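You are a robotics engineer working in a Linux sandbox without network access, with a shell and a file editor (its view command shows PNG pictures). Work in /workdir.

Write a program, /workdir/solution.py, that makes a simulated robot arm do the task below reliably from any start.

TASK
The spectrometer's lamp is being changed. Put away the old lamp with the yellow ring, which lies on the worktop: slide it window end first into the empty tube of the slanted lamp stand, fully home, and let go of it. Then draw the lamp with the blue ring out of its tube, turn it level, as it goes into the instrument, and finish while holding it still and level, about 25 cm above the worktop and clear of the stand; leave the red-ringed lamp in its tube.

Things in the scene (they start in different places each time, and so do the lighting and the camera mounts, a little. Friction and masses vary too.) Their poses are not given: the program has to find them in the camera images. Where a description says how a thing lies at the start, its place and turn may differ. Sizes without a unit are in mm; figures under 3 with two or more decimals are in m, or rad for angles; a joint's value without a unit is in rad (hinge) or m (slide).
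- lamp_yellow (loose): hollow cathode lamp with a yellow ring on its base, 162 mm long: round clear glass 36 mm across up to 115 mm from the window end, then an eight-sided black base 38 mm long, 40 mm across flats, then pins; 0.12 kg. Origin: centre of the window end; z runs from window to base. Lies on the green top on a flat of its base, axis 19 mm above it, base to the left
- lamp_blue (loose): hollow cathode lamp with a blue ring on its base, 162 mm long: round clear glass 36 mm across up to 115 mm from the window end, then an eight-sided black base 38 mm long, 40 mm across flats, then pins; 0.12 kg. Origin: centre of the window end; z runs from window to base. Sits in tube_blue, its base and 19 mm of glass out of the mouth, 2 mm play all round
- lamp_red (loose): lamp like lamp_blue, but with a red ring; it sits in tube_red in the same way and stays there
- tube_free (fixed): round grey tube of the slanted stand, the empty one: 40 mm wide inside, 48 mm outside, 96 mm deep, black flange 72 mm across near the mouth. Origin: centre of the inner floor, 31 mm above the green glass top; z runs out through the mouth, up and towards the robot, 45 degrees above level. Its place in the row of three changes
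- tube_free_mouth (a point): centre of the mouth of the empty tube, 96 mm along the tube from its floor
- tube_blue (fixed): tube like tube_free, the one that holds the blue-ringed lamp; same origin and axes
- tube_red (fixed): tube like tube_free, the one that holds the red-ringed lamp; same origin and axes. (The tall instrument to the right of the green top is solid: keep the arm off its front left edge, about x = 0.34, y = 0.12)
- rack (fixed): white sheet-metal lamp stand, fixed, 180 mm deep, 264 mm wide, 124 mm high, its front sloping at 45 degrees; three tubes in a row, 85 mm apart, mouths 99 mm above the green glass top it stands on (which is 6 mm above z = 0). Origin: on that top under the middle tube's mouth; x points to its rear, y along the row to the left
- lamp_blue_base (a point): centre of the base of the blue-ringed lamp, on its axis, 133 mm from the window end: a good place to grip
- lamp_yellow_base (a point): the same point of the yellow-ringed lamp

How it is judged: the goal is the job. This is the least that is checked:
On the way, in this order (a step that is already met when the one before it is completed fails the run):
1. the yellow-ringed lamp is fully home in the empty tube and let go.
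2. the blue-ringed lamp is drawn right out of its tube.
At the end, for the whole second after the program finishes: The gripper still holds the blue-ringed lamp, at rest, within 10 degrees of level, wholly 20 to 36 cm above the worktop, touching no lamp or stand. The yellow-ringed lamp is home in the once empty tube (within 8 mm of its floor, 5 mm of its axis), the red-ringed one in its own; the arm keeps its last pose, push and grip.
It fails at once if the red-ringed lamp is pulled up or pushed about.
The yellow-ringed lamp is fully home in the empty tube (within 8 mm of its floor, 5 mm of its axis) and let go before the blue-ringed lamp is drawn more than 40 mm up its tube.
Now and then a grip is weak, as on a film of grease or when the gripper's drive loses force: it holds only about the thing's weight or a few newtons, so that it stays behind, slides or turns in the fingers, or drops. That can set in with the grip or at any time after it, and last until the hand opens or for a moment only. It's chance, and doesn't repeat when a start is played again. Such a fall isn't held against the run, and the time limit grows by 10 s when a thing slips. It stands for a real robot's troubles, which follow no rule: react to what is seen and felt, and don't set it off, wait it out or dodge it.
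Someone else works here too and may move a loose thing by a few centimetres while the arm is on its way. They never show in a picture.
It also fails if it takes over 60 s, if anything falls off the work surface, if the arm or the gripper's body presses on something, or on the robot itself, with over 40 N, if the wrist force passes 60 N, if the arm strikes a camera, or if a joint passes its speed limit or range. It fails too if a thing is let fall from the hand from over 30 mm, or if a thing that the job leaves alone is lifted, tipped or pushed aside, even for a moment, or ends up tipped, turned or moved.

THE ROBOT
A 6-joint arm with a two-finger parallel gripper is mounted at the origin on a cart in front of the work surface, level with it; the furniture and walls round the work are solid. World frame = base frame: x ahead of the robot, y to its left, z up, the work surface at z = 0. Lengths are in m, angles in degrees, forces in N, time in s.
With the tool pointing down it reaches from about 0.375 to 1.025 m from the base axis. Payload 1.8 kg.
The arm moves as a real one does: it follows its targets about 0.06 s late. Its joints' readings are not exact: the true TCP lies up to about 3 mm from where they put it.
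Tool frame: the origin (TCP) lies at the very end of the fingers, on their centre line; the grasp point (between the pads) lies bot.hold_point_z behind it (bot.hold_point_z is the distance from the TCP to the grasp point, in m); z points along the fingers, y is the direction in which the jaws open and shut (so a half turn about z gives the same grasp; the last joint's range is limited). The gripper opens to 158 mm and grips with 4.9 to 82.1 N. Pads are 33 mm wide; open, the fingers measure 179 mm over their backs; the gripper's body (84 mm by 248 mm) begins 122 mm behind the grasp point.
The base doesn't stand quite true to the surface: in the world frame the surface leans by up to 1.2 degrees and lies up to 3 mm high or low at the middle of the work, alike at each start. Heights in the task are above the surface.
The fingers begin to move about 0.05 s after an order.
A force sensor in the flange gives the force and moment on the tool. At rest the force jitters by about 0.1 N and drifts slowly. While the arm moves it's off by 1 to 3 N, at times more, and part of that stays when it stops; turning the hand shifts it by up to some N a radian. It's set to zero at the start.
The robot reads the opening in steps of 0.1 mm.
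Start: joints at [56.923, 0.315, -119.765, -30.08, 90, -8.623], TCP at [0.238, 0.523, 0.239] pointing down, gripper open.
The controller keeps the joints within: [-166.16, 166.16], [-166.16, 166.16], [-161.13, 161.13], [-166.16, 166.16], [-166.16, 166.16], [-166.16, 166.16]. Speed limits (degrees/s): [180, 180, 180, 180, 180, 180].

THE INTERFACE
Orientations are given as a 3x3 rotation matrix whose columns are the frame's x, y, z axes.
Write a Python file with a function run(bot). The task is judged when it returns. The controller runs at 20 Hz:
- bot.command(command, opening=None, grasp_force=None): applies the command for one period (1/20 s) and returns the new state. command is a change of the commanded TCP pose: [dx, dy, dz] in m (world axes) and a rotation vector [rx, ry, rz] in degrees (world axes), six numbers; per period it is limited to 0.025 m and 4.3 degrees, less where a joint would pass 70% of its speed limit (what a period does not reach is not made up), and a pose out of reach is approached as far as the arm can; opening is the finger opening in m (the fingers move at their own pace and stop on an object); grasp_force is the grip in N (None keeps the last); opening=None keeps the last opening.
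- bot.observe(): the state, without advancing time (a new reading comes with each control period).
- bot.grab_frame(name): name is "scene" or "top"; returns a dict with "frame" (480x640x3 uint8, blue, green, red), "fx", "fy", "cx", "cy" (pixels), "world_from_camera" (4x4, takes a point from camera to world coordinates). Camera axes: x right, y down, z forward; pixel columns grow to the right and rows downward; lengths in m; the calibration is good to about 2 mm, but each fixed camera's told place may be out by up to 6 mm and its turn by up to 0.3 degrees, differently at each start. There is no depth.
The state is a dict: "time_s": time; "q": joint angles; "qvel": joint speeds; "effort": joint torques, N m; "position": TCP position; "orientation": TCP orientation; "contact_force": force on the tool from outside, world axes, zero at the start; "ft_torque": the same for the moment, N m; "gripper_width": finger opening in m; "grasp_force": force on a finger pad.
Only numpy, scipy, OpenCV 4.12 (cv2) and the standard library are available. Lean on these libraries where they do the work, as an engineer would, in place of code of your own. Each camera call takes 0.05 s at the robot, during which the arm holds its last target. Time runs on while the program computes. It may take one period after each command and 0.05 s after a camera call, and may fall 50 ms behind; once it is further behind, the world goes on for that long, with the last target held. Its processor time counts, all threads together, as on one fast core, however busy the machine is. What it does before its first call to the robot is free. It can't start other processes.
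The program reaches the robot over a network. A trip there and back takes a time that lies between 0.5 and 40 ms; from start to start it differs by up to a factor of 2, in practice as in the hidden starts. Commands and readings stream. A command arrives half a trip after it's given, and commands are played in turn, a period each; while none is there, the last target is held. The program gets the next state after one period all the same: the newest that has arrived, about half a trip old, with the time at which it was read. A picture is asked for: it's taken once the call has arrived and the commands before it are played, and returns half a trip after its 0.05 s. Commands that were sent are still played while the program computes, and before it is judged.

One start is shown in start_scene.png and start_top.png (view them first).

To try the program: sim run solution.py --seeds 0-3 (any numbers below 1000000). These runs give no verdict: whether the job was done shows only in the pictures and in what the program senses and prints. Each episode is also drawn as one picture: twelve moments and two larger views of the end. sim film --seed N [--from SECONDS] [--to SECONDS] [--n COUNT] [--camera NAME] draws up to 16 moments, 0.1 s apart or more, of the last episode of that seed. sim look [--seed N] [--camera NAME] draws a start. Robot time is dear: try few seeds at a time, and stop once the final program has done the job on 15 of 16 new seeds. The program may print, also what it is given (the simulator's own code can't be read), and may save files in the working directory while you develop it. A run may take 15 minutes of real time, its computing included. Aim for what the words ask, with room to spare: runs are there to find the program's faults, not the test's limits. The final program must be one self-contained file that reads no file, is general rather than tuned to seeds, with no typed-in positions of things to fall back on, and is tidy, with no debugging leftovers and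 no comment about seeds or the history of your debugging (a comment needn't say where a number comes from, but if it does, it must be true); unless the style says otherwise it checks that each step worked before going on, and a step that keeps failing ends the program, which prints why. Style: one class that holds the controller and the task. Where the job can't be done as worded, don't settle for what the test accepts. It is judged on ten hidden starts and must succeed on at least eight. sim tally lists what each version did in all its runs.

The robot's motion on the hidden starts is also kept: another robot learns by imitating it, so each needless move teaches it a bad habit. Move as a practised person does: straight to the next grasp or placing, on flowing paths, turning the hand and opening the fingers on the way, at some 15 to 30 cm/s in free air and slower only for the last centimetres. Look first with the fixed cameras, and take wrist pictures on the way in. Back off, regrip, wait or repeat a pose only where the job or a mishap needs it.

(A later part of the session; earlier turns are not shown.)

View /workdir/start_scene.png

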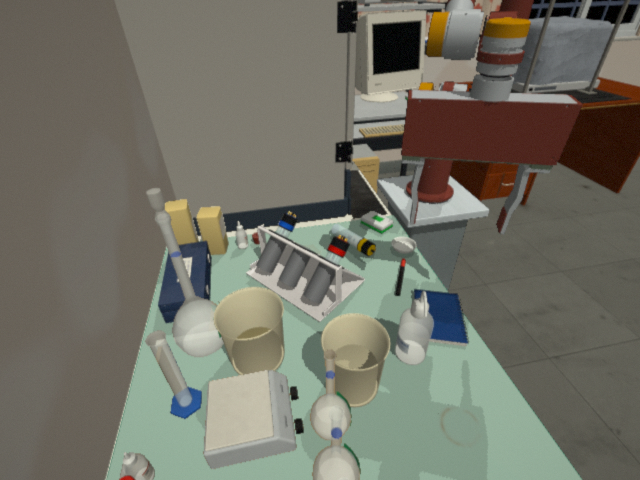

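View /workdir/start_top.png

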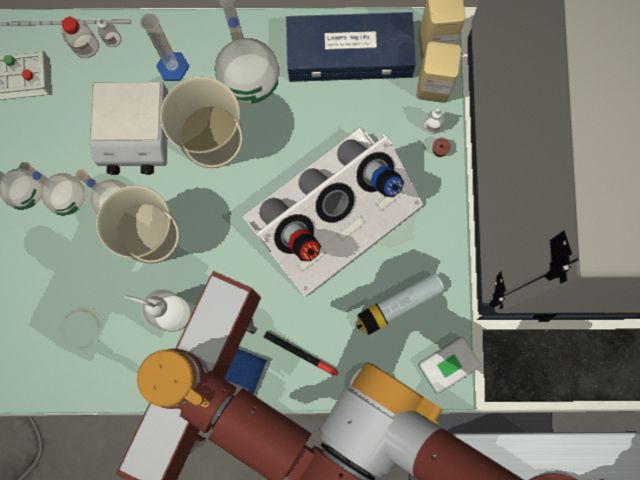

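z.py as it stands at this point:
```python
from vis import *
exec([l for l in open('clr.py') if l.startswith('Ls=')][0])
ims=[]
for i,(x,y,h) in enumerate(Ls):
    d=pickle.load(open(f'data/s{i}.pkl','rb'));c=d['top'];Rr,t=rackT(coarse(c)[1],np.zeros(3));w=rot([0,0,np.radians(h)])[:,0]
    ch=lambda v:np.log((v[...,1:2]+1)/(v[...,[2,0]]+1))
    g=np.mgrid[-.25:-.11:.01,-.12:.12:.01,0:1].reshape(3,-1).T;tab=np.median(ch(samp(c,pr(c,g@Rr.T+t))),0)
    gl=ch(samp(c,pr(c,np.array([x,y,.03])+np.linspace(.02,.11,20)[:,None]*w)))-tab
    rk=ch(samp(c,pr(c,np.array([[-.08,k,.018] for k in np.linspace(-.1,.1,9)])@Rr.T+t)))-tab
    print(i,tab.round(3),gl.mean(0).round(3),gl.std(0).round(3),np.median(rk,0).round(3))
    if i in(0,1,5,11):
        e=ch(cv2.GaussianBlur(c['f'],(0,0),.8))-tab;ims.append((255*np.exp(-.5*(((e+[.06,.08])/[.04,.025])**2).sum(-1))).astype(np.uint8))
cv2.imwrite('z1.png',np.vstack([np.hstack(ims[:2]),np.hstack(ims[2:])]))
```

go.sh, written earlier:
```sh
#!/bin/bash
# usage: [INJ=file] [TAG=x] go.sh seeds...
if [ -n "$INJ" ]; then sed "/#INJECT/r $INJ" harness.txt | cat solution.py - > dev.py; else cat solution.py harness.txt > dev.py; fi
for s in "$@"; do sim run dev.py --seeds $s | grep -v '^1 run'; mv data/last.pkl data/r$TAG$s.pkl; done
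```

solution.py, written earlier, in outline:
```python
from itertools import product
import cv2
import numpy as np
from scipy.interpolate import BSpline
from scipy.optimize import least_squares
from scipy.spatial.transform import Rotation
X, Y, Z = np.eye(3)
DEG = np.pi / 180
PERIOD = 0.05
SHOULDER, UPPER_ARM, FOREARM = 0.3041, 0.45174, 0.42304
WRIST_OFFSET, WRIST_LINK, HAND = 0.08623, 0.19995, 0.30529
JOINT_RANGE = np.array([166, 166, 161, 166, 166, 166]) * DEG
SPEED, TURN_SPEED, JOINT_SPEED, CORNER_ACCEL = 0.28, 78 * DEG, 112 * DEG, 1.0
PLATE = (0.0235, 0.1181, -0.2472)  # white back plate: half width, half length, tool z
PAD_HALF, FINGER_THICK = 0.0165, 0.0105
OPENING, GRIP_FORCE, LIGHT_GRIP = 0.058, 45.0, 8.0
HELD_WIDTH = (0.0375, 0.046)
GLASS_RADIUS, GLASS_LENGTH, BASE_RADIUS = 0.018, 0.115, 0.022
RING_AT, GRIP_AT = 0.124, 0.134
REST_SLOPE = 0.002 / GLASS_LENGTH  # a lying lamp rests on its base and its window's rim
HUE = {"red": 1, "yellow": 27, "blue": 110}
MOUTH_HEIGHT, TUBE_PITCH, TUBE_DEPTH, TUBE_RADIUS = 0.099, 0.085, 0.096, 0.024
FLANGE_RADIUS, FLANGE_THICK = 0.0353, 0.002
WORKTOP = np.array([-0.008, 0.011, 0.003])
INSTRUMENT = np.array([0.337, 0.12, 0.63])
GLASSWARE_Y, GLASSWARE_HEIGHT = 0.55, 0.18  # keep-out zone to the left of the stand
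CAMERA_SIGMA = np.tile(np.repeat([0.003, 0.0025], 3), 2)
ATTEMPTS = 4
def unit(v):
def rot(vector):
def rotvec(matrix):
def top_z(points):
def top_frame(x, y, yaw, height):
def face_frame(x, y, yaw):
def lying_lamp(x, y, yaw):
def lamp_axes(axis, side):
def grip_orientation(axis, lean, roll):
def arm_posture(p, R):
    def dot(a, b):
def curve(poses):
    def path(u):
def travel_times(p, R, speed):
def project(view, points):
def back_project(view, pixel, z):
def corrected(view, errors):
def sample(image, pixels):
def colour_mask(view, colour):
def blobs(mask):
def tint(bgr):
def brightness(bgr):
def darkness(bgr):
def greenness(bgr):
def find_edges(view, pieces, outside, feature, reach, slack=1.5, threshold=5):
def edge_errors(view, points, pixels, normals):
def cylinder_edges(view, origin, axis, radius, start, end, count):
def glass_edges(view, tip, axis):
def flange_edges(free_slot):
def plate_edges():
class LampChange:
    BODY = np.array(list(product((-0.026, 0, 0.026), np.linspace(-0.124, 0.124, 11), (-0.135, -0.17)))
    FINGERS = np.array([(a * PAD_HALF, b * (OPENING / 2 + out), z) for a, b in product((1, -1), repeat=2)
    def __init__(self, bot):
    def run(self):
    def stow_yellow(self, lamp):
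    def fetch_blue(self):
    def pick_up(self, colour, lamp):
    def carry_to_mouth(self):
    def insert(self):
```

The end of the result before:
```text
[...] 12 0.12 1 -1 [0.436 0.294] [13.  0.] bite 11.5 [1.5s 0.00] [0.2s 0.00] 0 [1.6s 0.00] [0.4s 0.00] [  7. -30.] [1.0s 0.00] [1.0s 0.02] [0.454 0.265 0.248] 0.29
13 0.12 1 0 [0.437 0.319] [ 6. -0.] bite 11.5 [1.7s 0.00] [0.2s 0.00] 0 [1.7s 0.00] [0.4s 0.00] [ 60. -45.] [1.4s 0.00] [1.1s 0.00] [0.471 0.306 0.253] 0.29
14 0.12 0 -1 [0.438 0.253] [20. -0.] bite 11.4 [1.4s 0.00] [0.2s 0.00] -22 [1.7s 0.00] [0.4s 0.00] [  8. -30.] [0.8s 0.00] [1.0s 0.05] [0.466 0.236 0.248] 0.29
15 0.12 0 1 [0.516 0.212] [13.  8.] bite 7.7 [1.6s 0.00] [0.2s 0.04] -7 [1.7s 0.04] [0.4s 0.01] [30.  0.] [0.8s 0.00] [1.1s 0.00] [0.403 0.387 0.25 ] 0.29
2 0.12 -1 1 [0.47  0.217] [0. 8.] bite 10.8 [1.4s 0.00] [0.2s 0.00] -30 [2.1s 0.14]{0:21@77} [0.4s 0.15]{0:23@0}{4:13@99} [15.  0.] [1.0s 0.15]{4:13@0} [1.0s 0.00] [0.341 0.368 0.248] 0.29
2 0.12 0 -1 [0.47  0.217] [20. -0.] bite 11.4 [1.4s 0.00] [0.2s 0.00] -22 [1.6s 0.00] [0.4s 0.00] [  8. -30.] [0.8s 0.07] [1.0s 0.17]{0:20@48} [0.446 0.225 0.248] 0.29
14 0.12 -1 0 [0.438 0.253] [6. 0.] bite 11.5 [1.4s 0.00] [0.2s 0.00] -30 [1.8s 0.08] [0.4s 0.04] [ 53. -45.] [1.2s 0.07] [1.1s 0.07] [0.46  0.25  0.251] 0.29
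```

```bash
cd /workdir; ./go.sh 0 1 11; cat > ins.py <<'E'
import pickle,sys
from solution import *
np.set_printoptions(precision=2,suppress=True,linewidth=200)
L=pickle.load(open(f'data/r{sys.argv[1]}.pkl','rb'));o,A=face_frame(*L['cal'][12:]);m=o+L['slot']['yellow']*.085*A[:,1]
h=[e[5] for e in L['ev'] if e[0]=='insert'][0];f0=None
for (p,R),s in L['steps']:
    if float(sys.argv[2])<=s['time_s']<=float(sys.argv[3]):
        if f0 is None:f0=s['contact_force'];t0=s['ft_torque']
        print('%.2f'%s['time_s'],(p+R@h[0]-m)@A*1e3,(s['position']+s['orientation']@h[0]-m)@A*1e3,(s['contact_force']-f0)@A,(s['ft_torque']-t0)@A,'%.1f %.1f'%(s['gripper_width']*1e3,s['grasp_force']))
E
```

```text
seed 0: ran (13.71 s, 0.23 s of it while the program computed)
  peaks (forces smoothed over 0.04 s; joint_speed as a share of its limit): {'wrist_N': 14.23, 'joint_speed': 0.62}
  printed:
     0.14- 0.14 find_lying (array([0.4301, 0.2852, 0.0207]), array([-0.6072,  0.7939,  0.031 ])) w=157.9
     2.82- 2.82 find_lying (array([0.4301, 0.2854, 0.0207]), array([-0.6097,  0.792 ,  0.031 ])) w=58.0
     0.14- 3.90 pick_up True w=39.8
     3.90- 6.51 carry_to_mouth None w=39.8
     6.51- 8.81 insert 0.09487076706927156 w=39.8
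     9.01-10.41 grip_in_tube True w=40.0
    10.49-12.09 present True w=40.0
    {'blue': 1, 'red': -1, 'yellow': 0}
seed 0 drawn, picture: /workdir/pics/film_20_0.png
seed 1: ran (12.14 s, 0.24 s of it while the program computed)
  peaks (forces smoothed over 0.04 s; joint_speed as a share of its limit): {'wrist_N': 18.78, 'joint_speed': 0.58}
  printed:
     0.12- 0.12 find_lying (array([0.4673, 0.1827, 0.0193]), array([-0.8942,  0.4467,  0.0295])) w=157.9
     2.36- 2.36 find_lying (array([0.4673, 0.1826, 0.0193]), array([-0.8938,  0.4475,  0.0295])) w=58.0
     0.12- 3.49 pick_up True w=40.2
     3.49- 6.08 carry_to_mouth None w=39.8
     6.08- 6.72 insert -0.003224068359713024 w=39.8
     6.88- 8.62 grip_in_tube True w=41.5
     8.69-10.29 present True w=41.5
    {'blue': -1, 'red': 0, 'yellow': 1}
seed 1 drawn, picture: /workdir/pics/film_21_1.png
seed 11: ran (14.24 s, 0.23 s of it while the program computed)
  peaks (forces smoothed over 0.04 s; joint_speed as a share of its limit): {'wrist_N': 11.6, 'joint_speed': 0.62}
  printed:
     0.13- 0.13 find_lying (array([0.4171, 0.2393, 0.0203]), array([-0.4723,  0.8809,  0.0309])) w=157.9
     2.75- 2.75 find_lying (array([0.4171, 0.2393, 0.0203]), array([-0.4727,  0.8807,  0.0309])) w=58.0
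     0.13- 3.83 pick_up True w=41.0
     3.83- 6.67 carry_to_mouth None w=41.0
     6.67- 8.93 insert 0.09465633254982524 w=41.0
     9.07-10.72 grip_in_tube True w=39.8
    10.79-12.39 present True w=39.8
    {'blue': 1, 'red': 0, 'yellow': -1}
seed 11 drawn, picture: /workdir/pics/film_22_11.png
```

```bash
cd /workdir; python3 ins.py 0 6.0 9; echo; python3 ins.py 1 5.5 6.9; echo; python3 ins.py 11 6.5 9
cat > z.py <<'E'
import pickle
from solution import *
ims=[]
for i in (0,1,11):
    L=pickle.load(open(f'data/r{i}.pkl','rb'));row=[]
    for v in L['views'][2:]:
        v=corrected(v,L['cal']);p,R=v['hand'];c=p+R@(v['held'][0]+.07*v['held'][1]) if v['held'] else p
        k=3 if v['name']=='scene' else 1.6
        o=project(v,c)-200/k;g=np.arange(400)/k;im=sample(v['frame'],np.stack(np.meshgrid(g,g),-1)+o)
        if v['held']:
            for u in project(v,glass_edges(v,p+R@v['held'][0],R@v['held'][1])[0].mean(1)):cv2.circle(im,tuple(((u-o)*k).round().astype(int)),1,(255,0,255),-1)
        row.append(im)
    ims.append(np.hstack(row))
cv2.imwrite('z1.png',np.vstack(ims))
E
python3 z.py
```

View /workdir/z1.png

View /workdir/pics/film_21_1.png

```text
6.00 [-1.1  -0.18 19.1 ] [-9.43  0.76 20.05] [0. 0. 0.] [0. 0. 0.] 39.8 44.7
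6.05 [-1.1  -0.18 19.1 ] [-4.66 -0.27 19.82] [ 0.96 -1.49  2.11] [-0.12  0.09  0.23] 39.8 44.7
6.10 [-1.1  -0.18 19.1 ] [-2.05 -0.44 19.3 ] [ 1.99 -1.01  0.69] [-0.08 -0.05  0.23] 39.8 44.7
6.15 [-1.1  -0.18 19.1 ] [-2.63  0.05 19.3 ] [-0.04 -0.78  0.86] [-0.05  0.04  0.1 ] 39.8 44.7
6.20 [-1.1  -0.18 19.1 ] [-3.2   0.18 19.37] [-0.7  -0.78  0.85] [-0.06  0.08  0.07] 39.8 44.7
6.25 [-1.1  -0.18 19.1 ] [-2.55 -0.2  19.28] [-0.03 -1.23  0.88] [-0.06  0.02  0.16] 39.8 44.7
6.30 [-1.1  -0.18 19.1 ] [-1.89 -0.21 19.31] [-0.09 -1.34  1.23] [-0.09  0.07  0.16] 39.8 44.7
6.35 [-1.1  -0.18 19.1 ] [-1.57  0.19 19.22] [ 0.49 -0.57  0.89] [-0.04  0.02  0.09] 39.8 44.7
6.56 [-0.94  0.11 18.22] [-1.04 -0.56 19.21] [-0.22 -1.12  1.18] [-0.07  0.07  0.14] 39.8 44.7
6.61 [-0.57  0.07 16.72] [-0.72 -0.69 19.17] [-1.07 -1.16  0.97] [-0.09  0.11  0.12] 39.8 44.7
6.66 [-0.34  0.04 15.22] [ 1.12 -0.65 18.71] [ 0.1  -1.03  1.42] [-0.1   0.14  0.11] 39.8 44.7
6.71 [-0.2   0.02 13.72] [ 3.23 -0.63 17.52] [ 1.67 -0.67  1.36] [-0.08  0.03  0.13] 39.8 44.7
6.76 [-0.12  0.01 12.22] [ 3.34 -0.91 15.98] [ 0.61 -1.05  1.82] [-0.11  0.08  0.18] 39.8 44.7
6.81 [-0.07  0.01 10.72] [ 2.25 -0.88 14.27] [-0.15 -1.37  1.26] [-0.08  0.06  0.12] 39.8 44.7
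6.86 [-0.04  0.01  9.22] [ 1.04 -0.66 12.57] [-0.19 -0.83  1.36] [-0.07  0.08  0.08] 39.8 44.7
6.91 [-0.03  0.    7.72] [ 0.59 -0.67 10.84] [ 0.08 -0.42  1.69] [-0.06  0.08  0.09] 39.8 44.7
6.96 [-0.02  0.    6.22] [ 0.72 -0.84  9.09] [-0.06 -1.2   1.72] [-0.09  0.07  0.14] 39.8 44.7
7.01 [-0.01  0.    4.72] [ 0.93 -0.72  7.42] [-0.01 -1.3   1.53] [-0.07  0.06  0.15] 39.8 44.7
7.06 [-0.01  0.    3.22] [ 0.95 -0.55  5.83] [ 0.06 -0.86  1.59] [-0.06  0.07  0.1 ] 39.8 44.7
7.11 [-0.    0.    1.72] [ 0.89 -0.57  4.26] [ 0.16 -0.53  1.56] [-0.05  0.07  0.11] 39.8 44.7
7.16 [-0.    0.    0.22] [ 0.8  -0.62  2.69] [ 0.84 -0.93  1.63] [-0.08  0.06  0.14] 39.8 44.7
7.21 [-0.    0.   -1.28] [ 0.71 -0.54  1.15] [ 0.17 -0.82  1.22] [-0.09  0.06  0.13] 39.8 44.7
7.26 [-0.    0.   -2.78] [ 0.7  -0.43 -0.36] [-0.07 -0.75  0.99] [-0.06  0.04  0.1 ] 39.8 44.7
7.31 [-0.    0.   -4.28] [ 0.75 -0.61 -1.87] [ 0.1  -1.43  1.13] [-0.07  0.07  0.15] 39.8 44.7
7.36 [-0.    0.   -5.78] [ 0.8  -0.83 -3.41] [ 0.09 -1.25  1.35] [-0.08  0.08  0.11] 39.8 44.7
7.41 [-0.    0.   -7.28] [ 0.83 -1.14 -4.92] [ 0.11 -1.23  1.47] [-0.09  0.06  0.15] 39.8 44.7
7.46 [-0.    0.   -9.78] [ 0.84 -1.21 -6.43] [ 0.07 -1.25  1.23] [-0.1   0.06  0.16] 39.8 44.7
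7.51 [ -0.     0.   -13.28] [ 0.98 -1.08 -8.22] [-0.07 -0.84  1.86] [-0.11  0.16  0.11] 39.8 44.7
7.56 [ -0.     0.   -17.78] [  1.65  -0.91 -11.16] [ 0.62 -0.84  1.89] [-0.08  0.15  0.13] 39.8 44.7
7.61 [ -0.     0.   -23.28] [  2.04  -0.92 -15.25] [ 0.22 -0.98  1.94] [-0.09  0.14  0.13] 39.8 44.7
7.66 [ -0.     0.   -28.78] [  1.92  -0.95 -20.36] [ 0.23 -1.16  2.13] [-0.1   0.14  0.15] 39.8 44.7
7.71 [ -0.     0.   -34.28] [  1.39  -0.96 -26.23] [ 0.4  -0.5   1.02] [-0.07  0.03  0.11] 39.8 44.7
7.76 [ -0.     0.   -39.78] [  0.35  -1.08 -31.96] [ 0.32 -0.89  1.38] [-0.08  0.09  0.13] 39.8 44.7
7.81 [ -0.     0.   -45.28] [ -0.26  -1.19 -37.57] [-0.1  -1.31  0.73] [-0.07  0.07  0.14] 39.8 44.7
7.86 [ -0.     0.   -50.78] [ -0.23  -1.2  -43.16] [ 0.77 -1.47  1.46] [-0.08  0.09  0.12] 39.8 44.7
7.91 [ -0.     0.   -56.28] [  0.13  -1.16 -48.7 ] [ 0.73 -0.59  1.22] [-0.07  0.06  0.14] 39.8 44.7
7.96 [ -0.     0.   -61.78] [  0.46  -1.09 -54.2 ] [-0.04 -0.92  1.71] [-0.08  0.08  0.12] 39.8 44.7
8.01 [ -0.     0.   -67.28] [  0.59  -1.08 -59.67] [-0.04 -1.19  1.57] [-0.08  0.05  0.13] 39.8 44.7
8.06 [ -0.     0.   -72.78] [  0.61  -1.04 -65.12] [ 0.18 -1.06  0.86] [-0.08  0.06  0.14] 39.8 44.7
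8.11 [ -0.     0.   -78.09] [  0.54  -1.03 -70.58] [ 0.35 -1.17  1.56] [-0.06  0.06  0.12] 39.8 44.7
8.16 [ -0.     0.   -82.06] [  0.53  -1.07 -76.  ] [-0.14 -1.14  1.32] [-0.06  0.03  0.14] 39.8 44.7
8.21 [ -0.     0.   -85.05] [  0.2   -1.11 -80.89] [ 0.52 -0.45  1.12] [-0.04 -0.05  0.13] 39.8 44.7
8.26 [ -0.     0.   -87.29] [ -0.49  -1.22 -84.34] [ 0.01 -1.67  0.65] [-0.03 -0.01  0.11] 39.8 44.7
8.31 [ -0.     0.   -88.96] [ -0.5   -1.09 -86.8 ] [-0.05 -1.04  1.21] [-0.05  0.01  0.11] 39.8 44.7
8.36 [ -0.     0.   -90.22] [ -0.01  -0.92 -88.52] [-0.19 -1.58  1.57] [-0.06  0.04  0.11] 39.8 44.7
8.41 [ -0.     0.   -91.17] [  0.58  -0.93 -89.77] [ 0.1  -1.07  1.5 ] [-0.07  0.03  0.13] 39.8 44.7
8.46 [ -0.     0.   -91.92] [  1.    -0.95 -90.7 ] [ 0.31 -1.05  1.38] [-0.07  0.05  0.12] 39.8 44.7
8.51 [ -0.     0.   -92.67] [  1.14  -0.91 -91.38] [ 0.34 -0.92  1.02] [-0.07  0.05  0.14] 39.8 44.7
8.56 [ -0.     0.   -93.42] [  1.23  -0.81 -91.98] [ 0.33 -1.02  1.42] [-0.08  0.1   0.13] 39.8 44.7
8.61 [ -0.     0.   -94.17] [  1.3   -0.73 -92.65] [-0.17 -1.3   1.35] [-0.07  0.05  0.13] 39.8 44.7
8.66 [ -0.     0.   -94.92] [  1.29  -0.82 -93.4 ] [-0.27 -1.44  1.43] [-0.09  0.07  0.15] 39.8 44.7
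8.71 [ -0.     0.   -95.67] [  1.23  -0.82 -94.16] [ 0.17 -1.41  1.66] [-0.07  0.09  0.12] 39.8 44.7
8.76 [ -0.     0.   -96.42] [  0.98  -0.8  -94.82] [ 1.15 -0.79  4.04] [-0.32  0.82  0.09] 39.8 44.7
8.81 [ -0.     0.   -97.17] [  0.36  -0.98 -94.88] [ 0.68 -0.77 10.81] [-0.7   2.12  0.05] 39.8 44.7
8.86 [ -0.     0.   -97.17] [  0.18  -1.02 -94.92] [ 1.09 -0.34 17.89] [-1.24  3.78  0.01] 39.8 44.7
8.91 [ -0.     0.   -97.17] [  1.34  -0.48 -96.23] [ 3.28 -0.01  1.15] [-0.04 -0.19  0.05] 42.0 0.0
8.96 [ -0.     0.   -97.17] [  2.41  -1.13 -97.3 ] [ 1.73 -1.37  1.65] [-0.11  0.06  0.22] 51.1 0.0

5.54 [-0.8  -0.34 18.8 ] [-7.92 -4.79 20.52] [0. 0. 0.] [0. 0. 0.] 39.8 45.0
5.59 [-0.8  -0.34 18.8 ] [-5.92 -3.99 19.93] [-0.23  0.91  0.96] [ 0.02  0.07 -0.05] 39.8 45.0
5.64 [-0.8  -0.34 18.8 ] [-3.48 -3.36 19.88] [0.46 0.55 2.1 ] [ 0.    0.21 -0.03] 39.8 45.0
5.69 [-0.8  -0.34 18.8 ] [-2.09 -2.76 19.51] [0.98 0.78 1.69] [ 0.03  0.1  -0.05] 39.8 45.0
5.74 [-0.8  -0.34 18.8 ] [-2.46 -2.38 19.54] [-0.04  0.7   1.8 ] [-0.    0.14 -0.01] 39.8 45.0
5.79 [-0.8  -0.34 18.8 ] [-2.63 -1.89 19.57] [-0.43  0.45  1.81] [ 0.    0.16 -0.02] 39.8 45.0
5.84 [-0.8  -0.34 18.8 ] [-2.21 -1.49 19.54] [0.24 0.33 1.72] [ 0.01  0.14 -0.03] 39.8 45.0
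5.89 [-0.8  -0.34 18.8 ] [-1.84 -1.29 19.51] [-0.15  0.71  1.74] [ 0.    0.17 -0.04] 39.8 45.0
5.94 [-0.8  -0.34 18.8 ] [-1.5  -1.18 19.45] [0.2  0.82 1.81] [ 0.02  0.12 -0.02] 39.8 45.0
6.12 [-0.9  -0.71 18.44] [-1.2  -0.81 19.42] [-0.12  0.54  1.84] [-0.    0.17 -0.  ] 39.8 45.0
6.17 [-0.54 -0.42 16.94] [-0.76 -0.58 18.87] [-0.87  0.5   3.06] [-0.01  0.31  0.01] 39.8 45.0
6.22 [-0.32 -0.25 15.43] [ 0.43  0.07 17.12] [1.15 1.43 1.65] [ 0.02  0.11 -0.07] 39.8 45.0
6.28 [-0.19 -0.15 13.93] [ 0.32  0.07 15.64] [0.47 0.79 2.13] [ 0.    0.17 -0.02] 39.8 45.0
6.33 [-0.12 -0.09 12.43] [-0.62  0.07 14.23] [0.   0.8  1.56] [-0.    0.13 -0.  ] 39.8 45.0
6.38 [-0.07 -0.06 10.93] [-1.55  0.29 12.86] [-0.53  1.03  1.93] [ 0.02  0.18 -0.02] 39.8 45.0
6.42 [-0.04 -0.03  9.43] [-1.71  0.4  11.23] [0.46 0.86 1.43] [ 0.01  0.13 -0.03] 39.8 45.0
6.47 [-0.03 -0.02  7.93] [-1.35  0.32  9.55] [0.21 0.1  1.2 ] [-0.    0.14 -0.01] 39.8 45.0
6.53 [-0.02 -0.01  6.43] [-0.95  0.22  7.99] [ 0.42 -0.1   1.73] [ 0.01  0.13 -0.03] 39.8 45.0
6.58 [-0.01 -0.01  4.93] [-0.76  0.25  6.44] [0.58 0.89 1.67] [ 0.01  0.13 -0.01] 39.8 45.0
6.62 [-0.01 -0.    3.43] [-0.77  0.27  4.95] [0.62 0.44 1.6 ] [ 0.01  0.14 -0.02] 39.8 45.0
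6.67 [-0.   -0.    1.93] [-0.81  0.27  3.45] [0.54 0.58 2.2 ] [ 0.    0.24 -0.02] 39.8 45.0
6.72 [-0.   -0.    0.43] [-1.49  0.19  3.17] [ 3.42  0.94 15.44] [ 0.03  3.11 -0.16] 39.8 45.0
6.78 [-0.   -0.    0.43] [-1.33  0.19  3.01] [ 5.33  1.47 24.54] [-0.03  5.59 -0.2 ] 39.8 45.0
6.83 [-0.   -0.    0.43] [0.38 0.68 0.59] [3.15 1.93 0.28] [ 0.04 -0.07 -0.12] 43.2 0.0
6.88 [-0.   -0.    0.43] [ 0.32  0.13 -0.54] [1.06 0.28 1.82] [-0.01  0.25  0.03] 52.1 0.0

6.53 [-0.93  0.06 18.93] [-1.76 -0.96 19.17] [0. 0. 0.] [0. 0. 0.] 41.0 44.6
6.72 [-1.05 -0.58 18.17] [-0.99 -0.55 19.07] [-0.1   0.   -0.41] [ 0.01 -0.01  0.01] 41.0 44.6
6.78 [-0.63 -0.35 16.67] [-0.4  -0.25 18.87] [-1.65 -0.11  0.72] [-0.06  0.17 -0.08] 41.0 44.6
6.83 [-0.38 -0.21 15.17] [ 2.02  0.18 17.35] [ 0.9   0.48 -0.56] [-0.    0.03  0.04] 41.0 44.6
6.88 [-0.23 -0.12 13.66] [ 3.25  0.42 15.77] [1.11 0.6  0.19] [-0.02  0.03  0.03] 41.0 44.6
6.92 [-0.14 -0.07 12.16] [ 2.6   0.36 14.32] [ 0.92 -0.57  0.31] [-0.03  0.03  0.03] 41.0 44.6
6.97 [-0.08 -0.04 10.66] [ 1.22  0.39 12.88] [ 0.3  -0.28  0.01] [-0.    0.02 -0.02] 41.0 44.6
7.03 [-0.05 -0.03  9.16] [ 0.03  0.46 11.52] [-0.16  0.42  0.39] [ 0.    0.02 -0.03] 41.0 44.6
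7.08 [-0.03 -0.02  7.66] [-0.56  0.43 10.19] [0.17 0.27 0.14] [ 0.01  0.02 -0.02] 41.0 44.6
7.12 [-0.02 -0.01  6.16] [-0.62  0.4   8.6 ] [-0.34  0.3   0.59] [-0.01  0.03 -0.02] 41.0 44.6
7.17 [-0.01 -0.01  4.66] [-0.22  0.4   6.85] [-0.07  0.2   0.89] [-0.    0.02 -0.  ] 41.0 44.6
7.22 [-0.01 -0.    3.16] [0.05 0.43 5.25] [-0.26  0.14  0.4 ] [-0.01  0.03  0.  ] 41.0 44.6
7.28 [-0.   -0.    1.66] [0.16 0.47 3.67] [0.28 0.23 0.23] [-0.01  0.01  0.  ] 41.0 44.6
7.33 [-0.   -0.    0.16] [0.15 0.44 2.11] [-0.28 -0.08  0.26] [ 0.    0.01 -0.01] 41.0 44.6
7.38 [-0.   -0.   -1.34] [0.11 0.46 0.57] [-0.21 -0.19 -0.04] [ 0.    0.04 -0.01] 41.0 44.6
7.42 [-0.   -0.   -2.84] [ 0.11  0.48 -0.95] [-0.23 -0.11  0.61] [-0.02  0.03 -0.01] 41.0 44.6
7.47 [-0.   -0.   -4.34] [ 0.17  0.5  -2.48] [-0.05 -0.28  0.35] [-0.01  0.01  0.  ] 41.0 44.6
7.53 [-0.   -0.   -5.84] [ 0.27  0.4  -3.98] [-0.22 -0.32  0.34] [-0.08  0.05  0.03] 41.0 44.6
7.58 [-0.   -0.   -7.34] [ 0.44  0.03 -5.46] [-0.08 -0.73  1.01] [-0.22  0.12  0.2 ] 41.0 44.5
7.62 [-0.   -0.   -9.84] [ 0.65 -0.11 -7.01] [ 0.08 -1.23  0.98] [-0.15  0.04  0.21] 41.0 44.6
7.67 [ -0.    -0.   -13.34] [ 0.99 -0.02 -8.97] [ 0.37 -0.49  1.56] [-0.21  0.11  0.24] 41.0 44.5
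7.72 [ -0.    -0.   -17.84] [  1.53   0.15 -12.12] [ 0.24 -1.07  1.28] [-0.22  0.11  0.26] 41.0 44.5
7.78 [ -0.    -0.   -23.34] [  1.73   0.16 -16.38] [ 0.75 -1.41  1.77] [-0.19  0.09  0.2 ] 41.0 44.6
7.83 [ -0.    -0.   -28.84] [  1.46   0.1  -21.68] [ 0.82 -1.29  0.7 ] [-0.21  0.08  0.21] 41.0 44.5
7.88 [ -0.    -0.   -34.34] [  0.98  -0.03 -27.58] [ 0.67 -1.03  0.99] [-0.2   0.01  0.3 ] 41.0 44.5
7.92 [ -0.    -0.   -39.84] [  0.27  -0.27 -33.26] [ 0.02 -1.06  1.05] [-0.27 -0.    0.35] 41.0 44.5
7.97 [ -0.    -0.   -45.34] [  0.07  -0.33 -38.93] [ 0.85 -1.02  1.05] [-0.25 -0.03  0.39] 41.0 44.5
8.03 [ -0.    -0.   -50.84] [  0.3   -0.23 -44.48] [ 0.4  -1.63  0.8 ] [-0.26  0.01  0.43] 41.0 44.5
8.07 [ -0.    -0.   -56.34] [  0.41  -0.18 -49.98] [ 0.22 -1.59  0.78] [-0.3   0.04  0.42] 41.0 44.5
8.12 [ -0.    -0.   -61.84] [  0.39  -0.25 -55.44] [ 0.5  -1.98  0.48] [-0.26  0.02  0.41] 41.0 44.5
8.18 [ -0.    -0.   -67.34] [  0.37  -0.23 -60.91] [ 1.03 -2.31  0.24] [-0.28  0.01  0.44] 41.0 44.5
8.22 [  0.    -0.01 -72.84] [  0.43  -0.21 -66.37] [ 0.91 -1.93  0.91] [-0.3   0.01  0.45] 41.0 44.5
8.28 [  0.01  -0.01 -78.13] [  0.48  -0.18 -71.86] [ 0.93 -2.89  1.06] [-0.33  0.01  0.48] 41.0 44.5
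8.32 [  0.02  -0.05 -82.1 ] [  0.47  -0.18 -77.25] [ 0.57 -2.48  0.16] [-0.31 -0.01  0.53] 41.0 44.5
8.38 [  0.03  -0.08 -85.07] [  0.24  -0.26 -81.95] [ 0.39 -2.07  0.27] [-0.28 -0.14  0.6 ] 41.0 44.5
8.43 [  0.04  -0.1  -87.3 ] [ -0.11  -0.37 -85.22] [ 0.76 -1.8   0.28] [-0.35 -0.12  0.65] 41.0 44.5
8.47 [  0.04  -0.11 -88.98] [  0.12  -0.27 -87.51] [ 0.98 -2.3  -0.13] [-0.37 -0.07  0.67] 41.0 44.5
8.53 [  0.05  -0.12 -90.23] [  0.46  -0.13 -89.09] [ 0.65 -2.33  0.17] [-0.4  -0.01  0.67] 41.0 44.5
8.57 [  0.05  -0.14 -91.18] [  0.57  -0.09 -90.24] [ 0.49 -2.47  0.54] [-0.43 -0.01  0.67] 41.0 44.5
8.62 [  0.05  -0.15 -91.93] [  0.59  -0.07 -91.08] [ 0.61 -2.49  0.64] [-0.43  0.    0.68] 41.0 44.5
8.68 [  0.06  -0.17 -92.68] [  0.67  -0.02 -91.75] [ 0.57 -2.59  0.65] [-0.46  0.03  0.7 ] 41.0 44.5
8.72 [  0.07  -0.2  -93.43] [  0.82   0.03 -92.38] [ 0.37 -2.36  1.06] [-0.47  0.05  0.73] 41.0 44.5
8.78 [  0.07  -0.22 -94.18] [  0.93   0.07 -93.11] [ 0.66 -2.56  1.  ] [-0.48  0.04  0.73] 41.0 44.5
8.82 [  0.08  -0.24 -94.93] [  0.97   0.1  -93.86] [ 0.81 -2.91  1.03] [-0.49  0.04  0.76] 41.0 44.5
8.88 [  0.09  -0.29 -95.68] [  0.97   0.09 -94.6 ] [ 2.5  -2.58  2.45] [-0.83  0.55  0.73] 41.0 44.5
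8.93 [  0.14  -0.36 -96.43] [  0.32  -0.1  -94.67] [ 1.15 -2.79  8.16] [-1.49  1.49  0.72] 41.0 44.5
8.97 [  0.14  -0.36 -96.43] [ -0.08  -0.22 -94.74] [ 1.41 -2.23 14.81] [-2.43  2.96  0.68] 41.0 44.5
```

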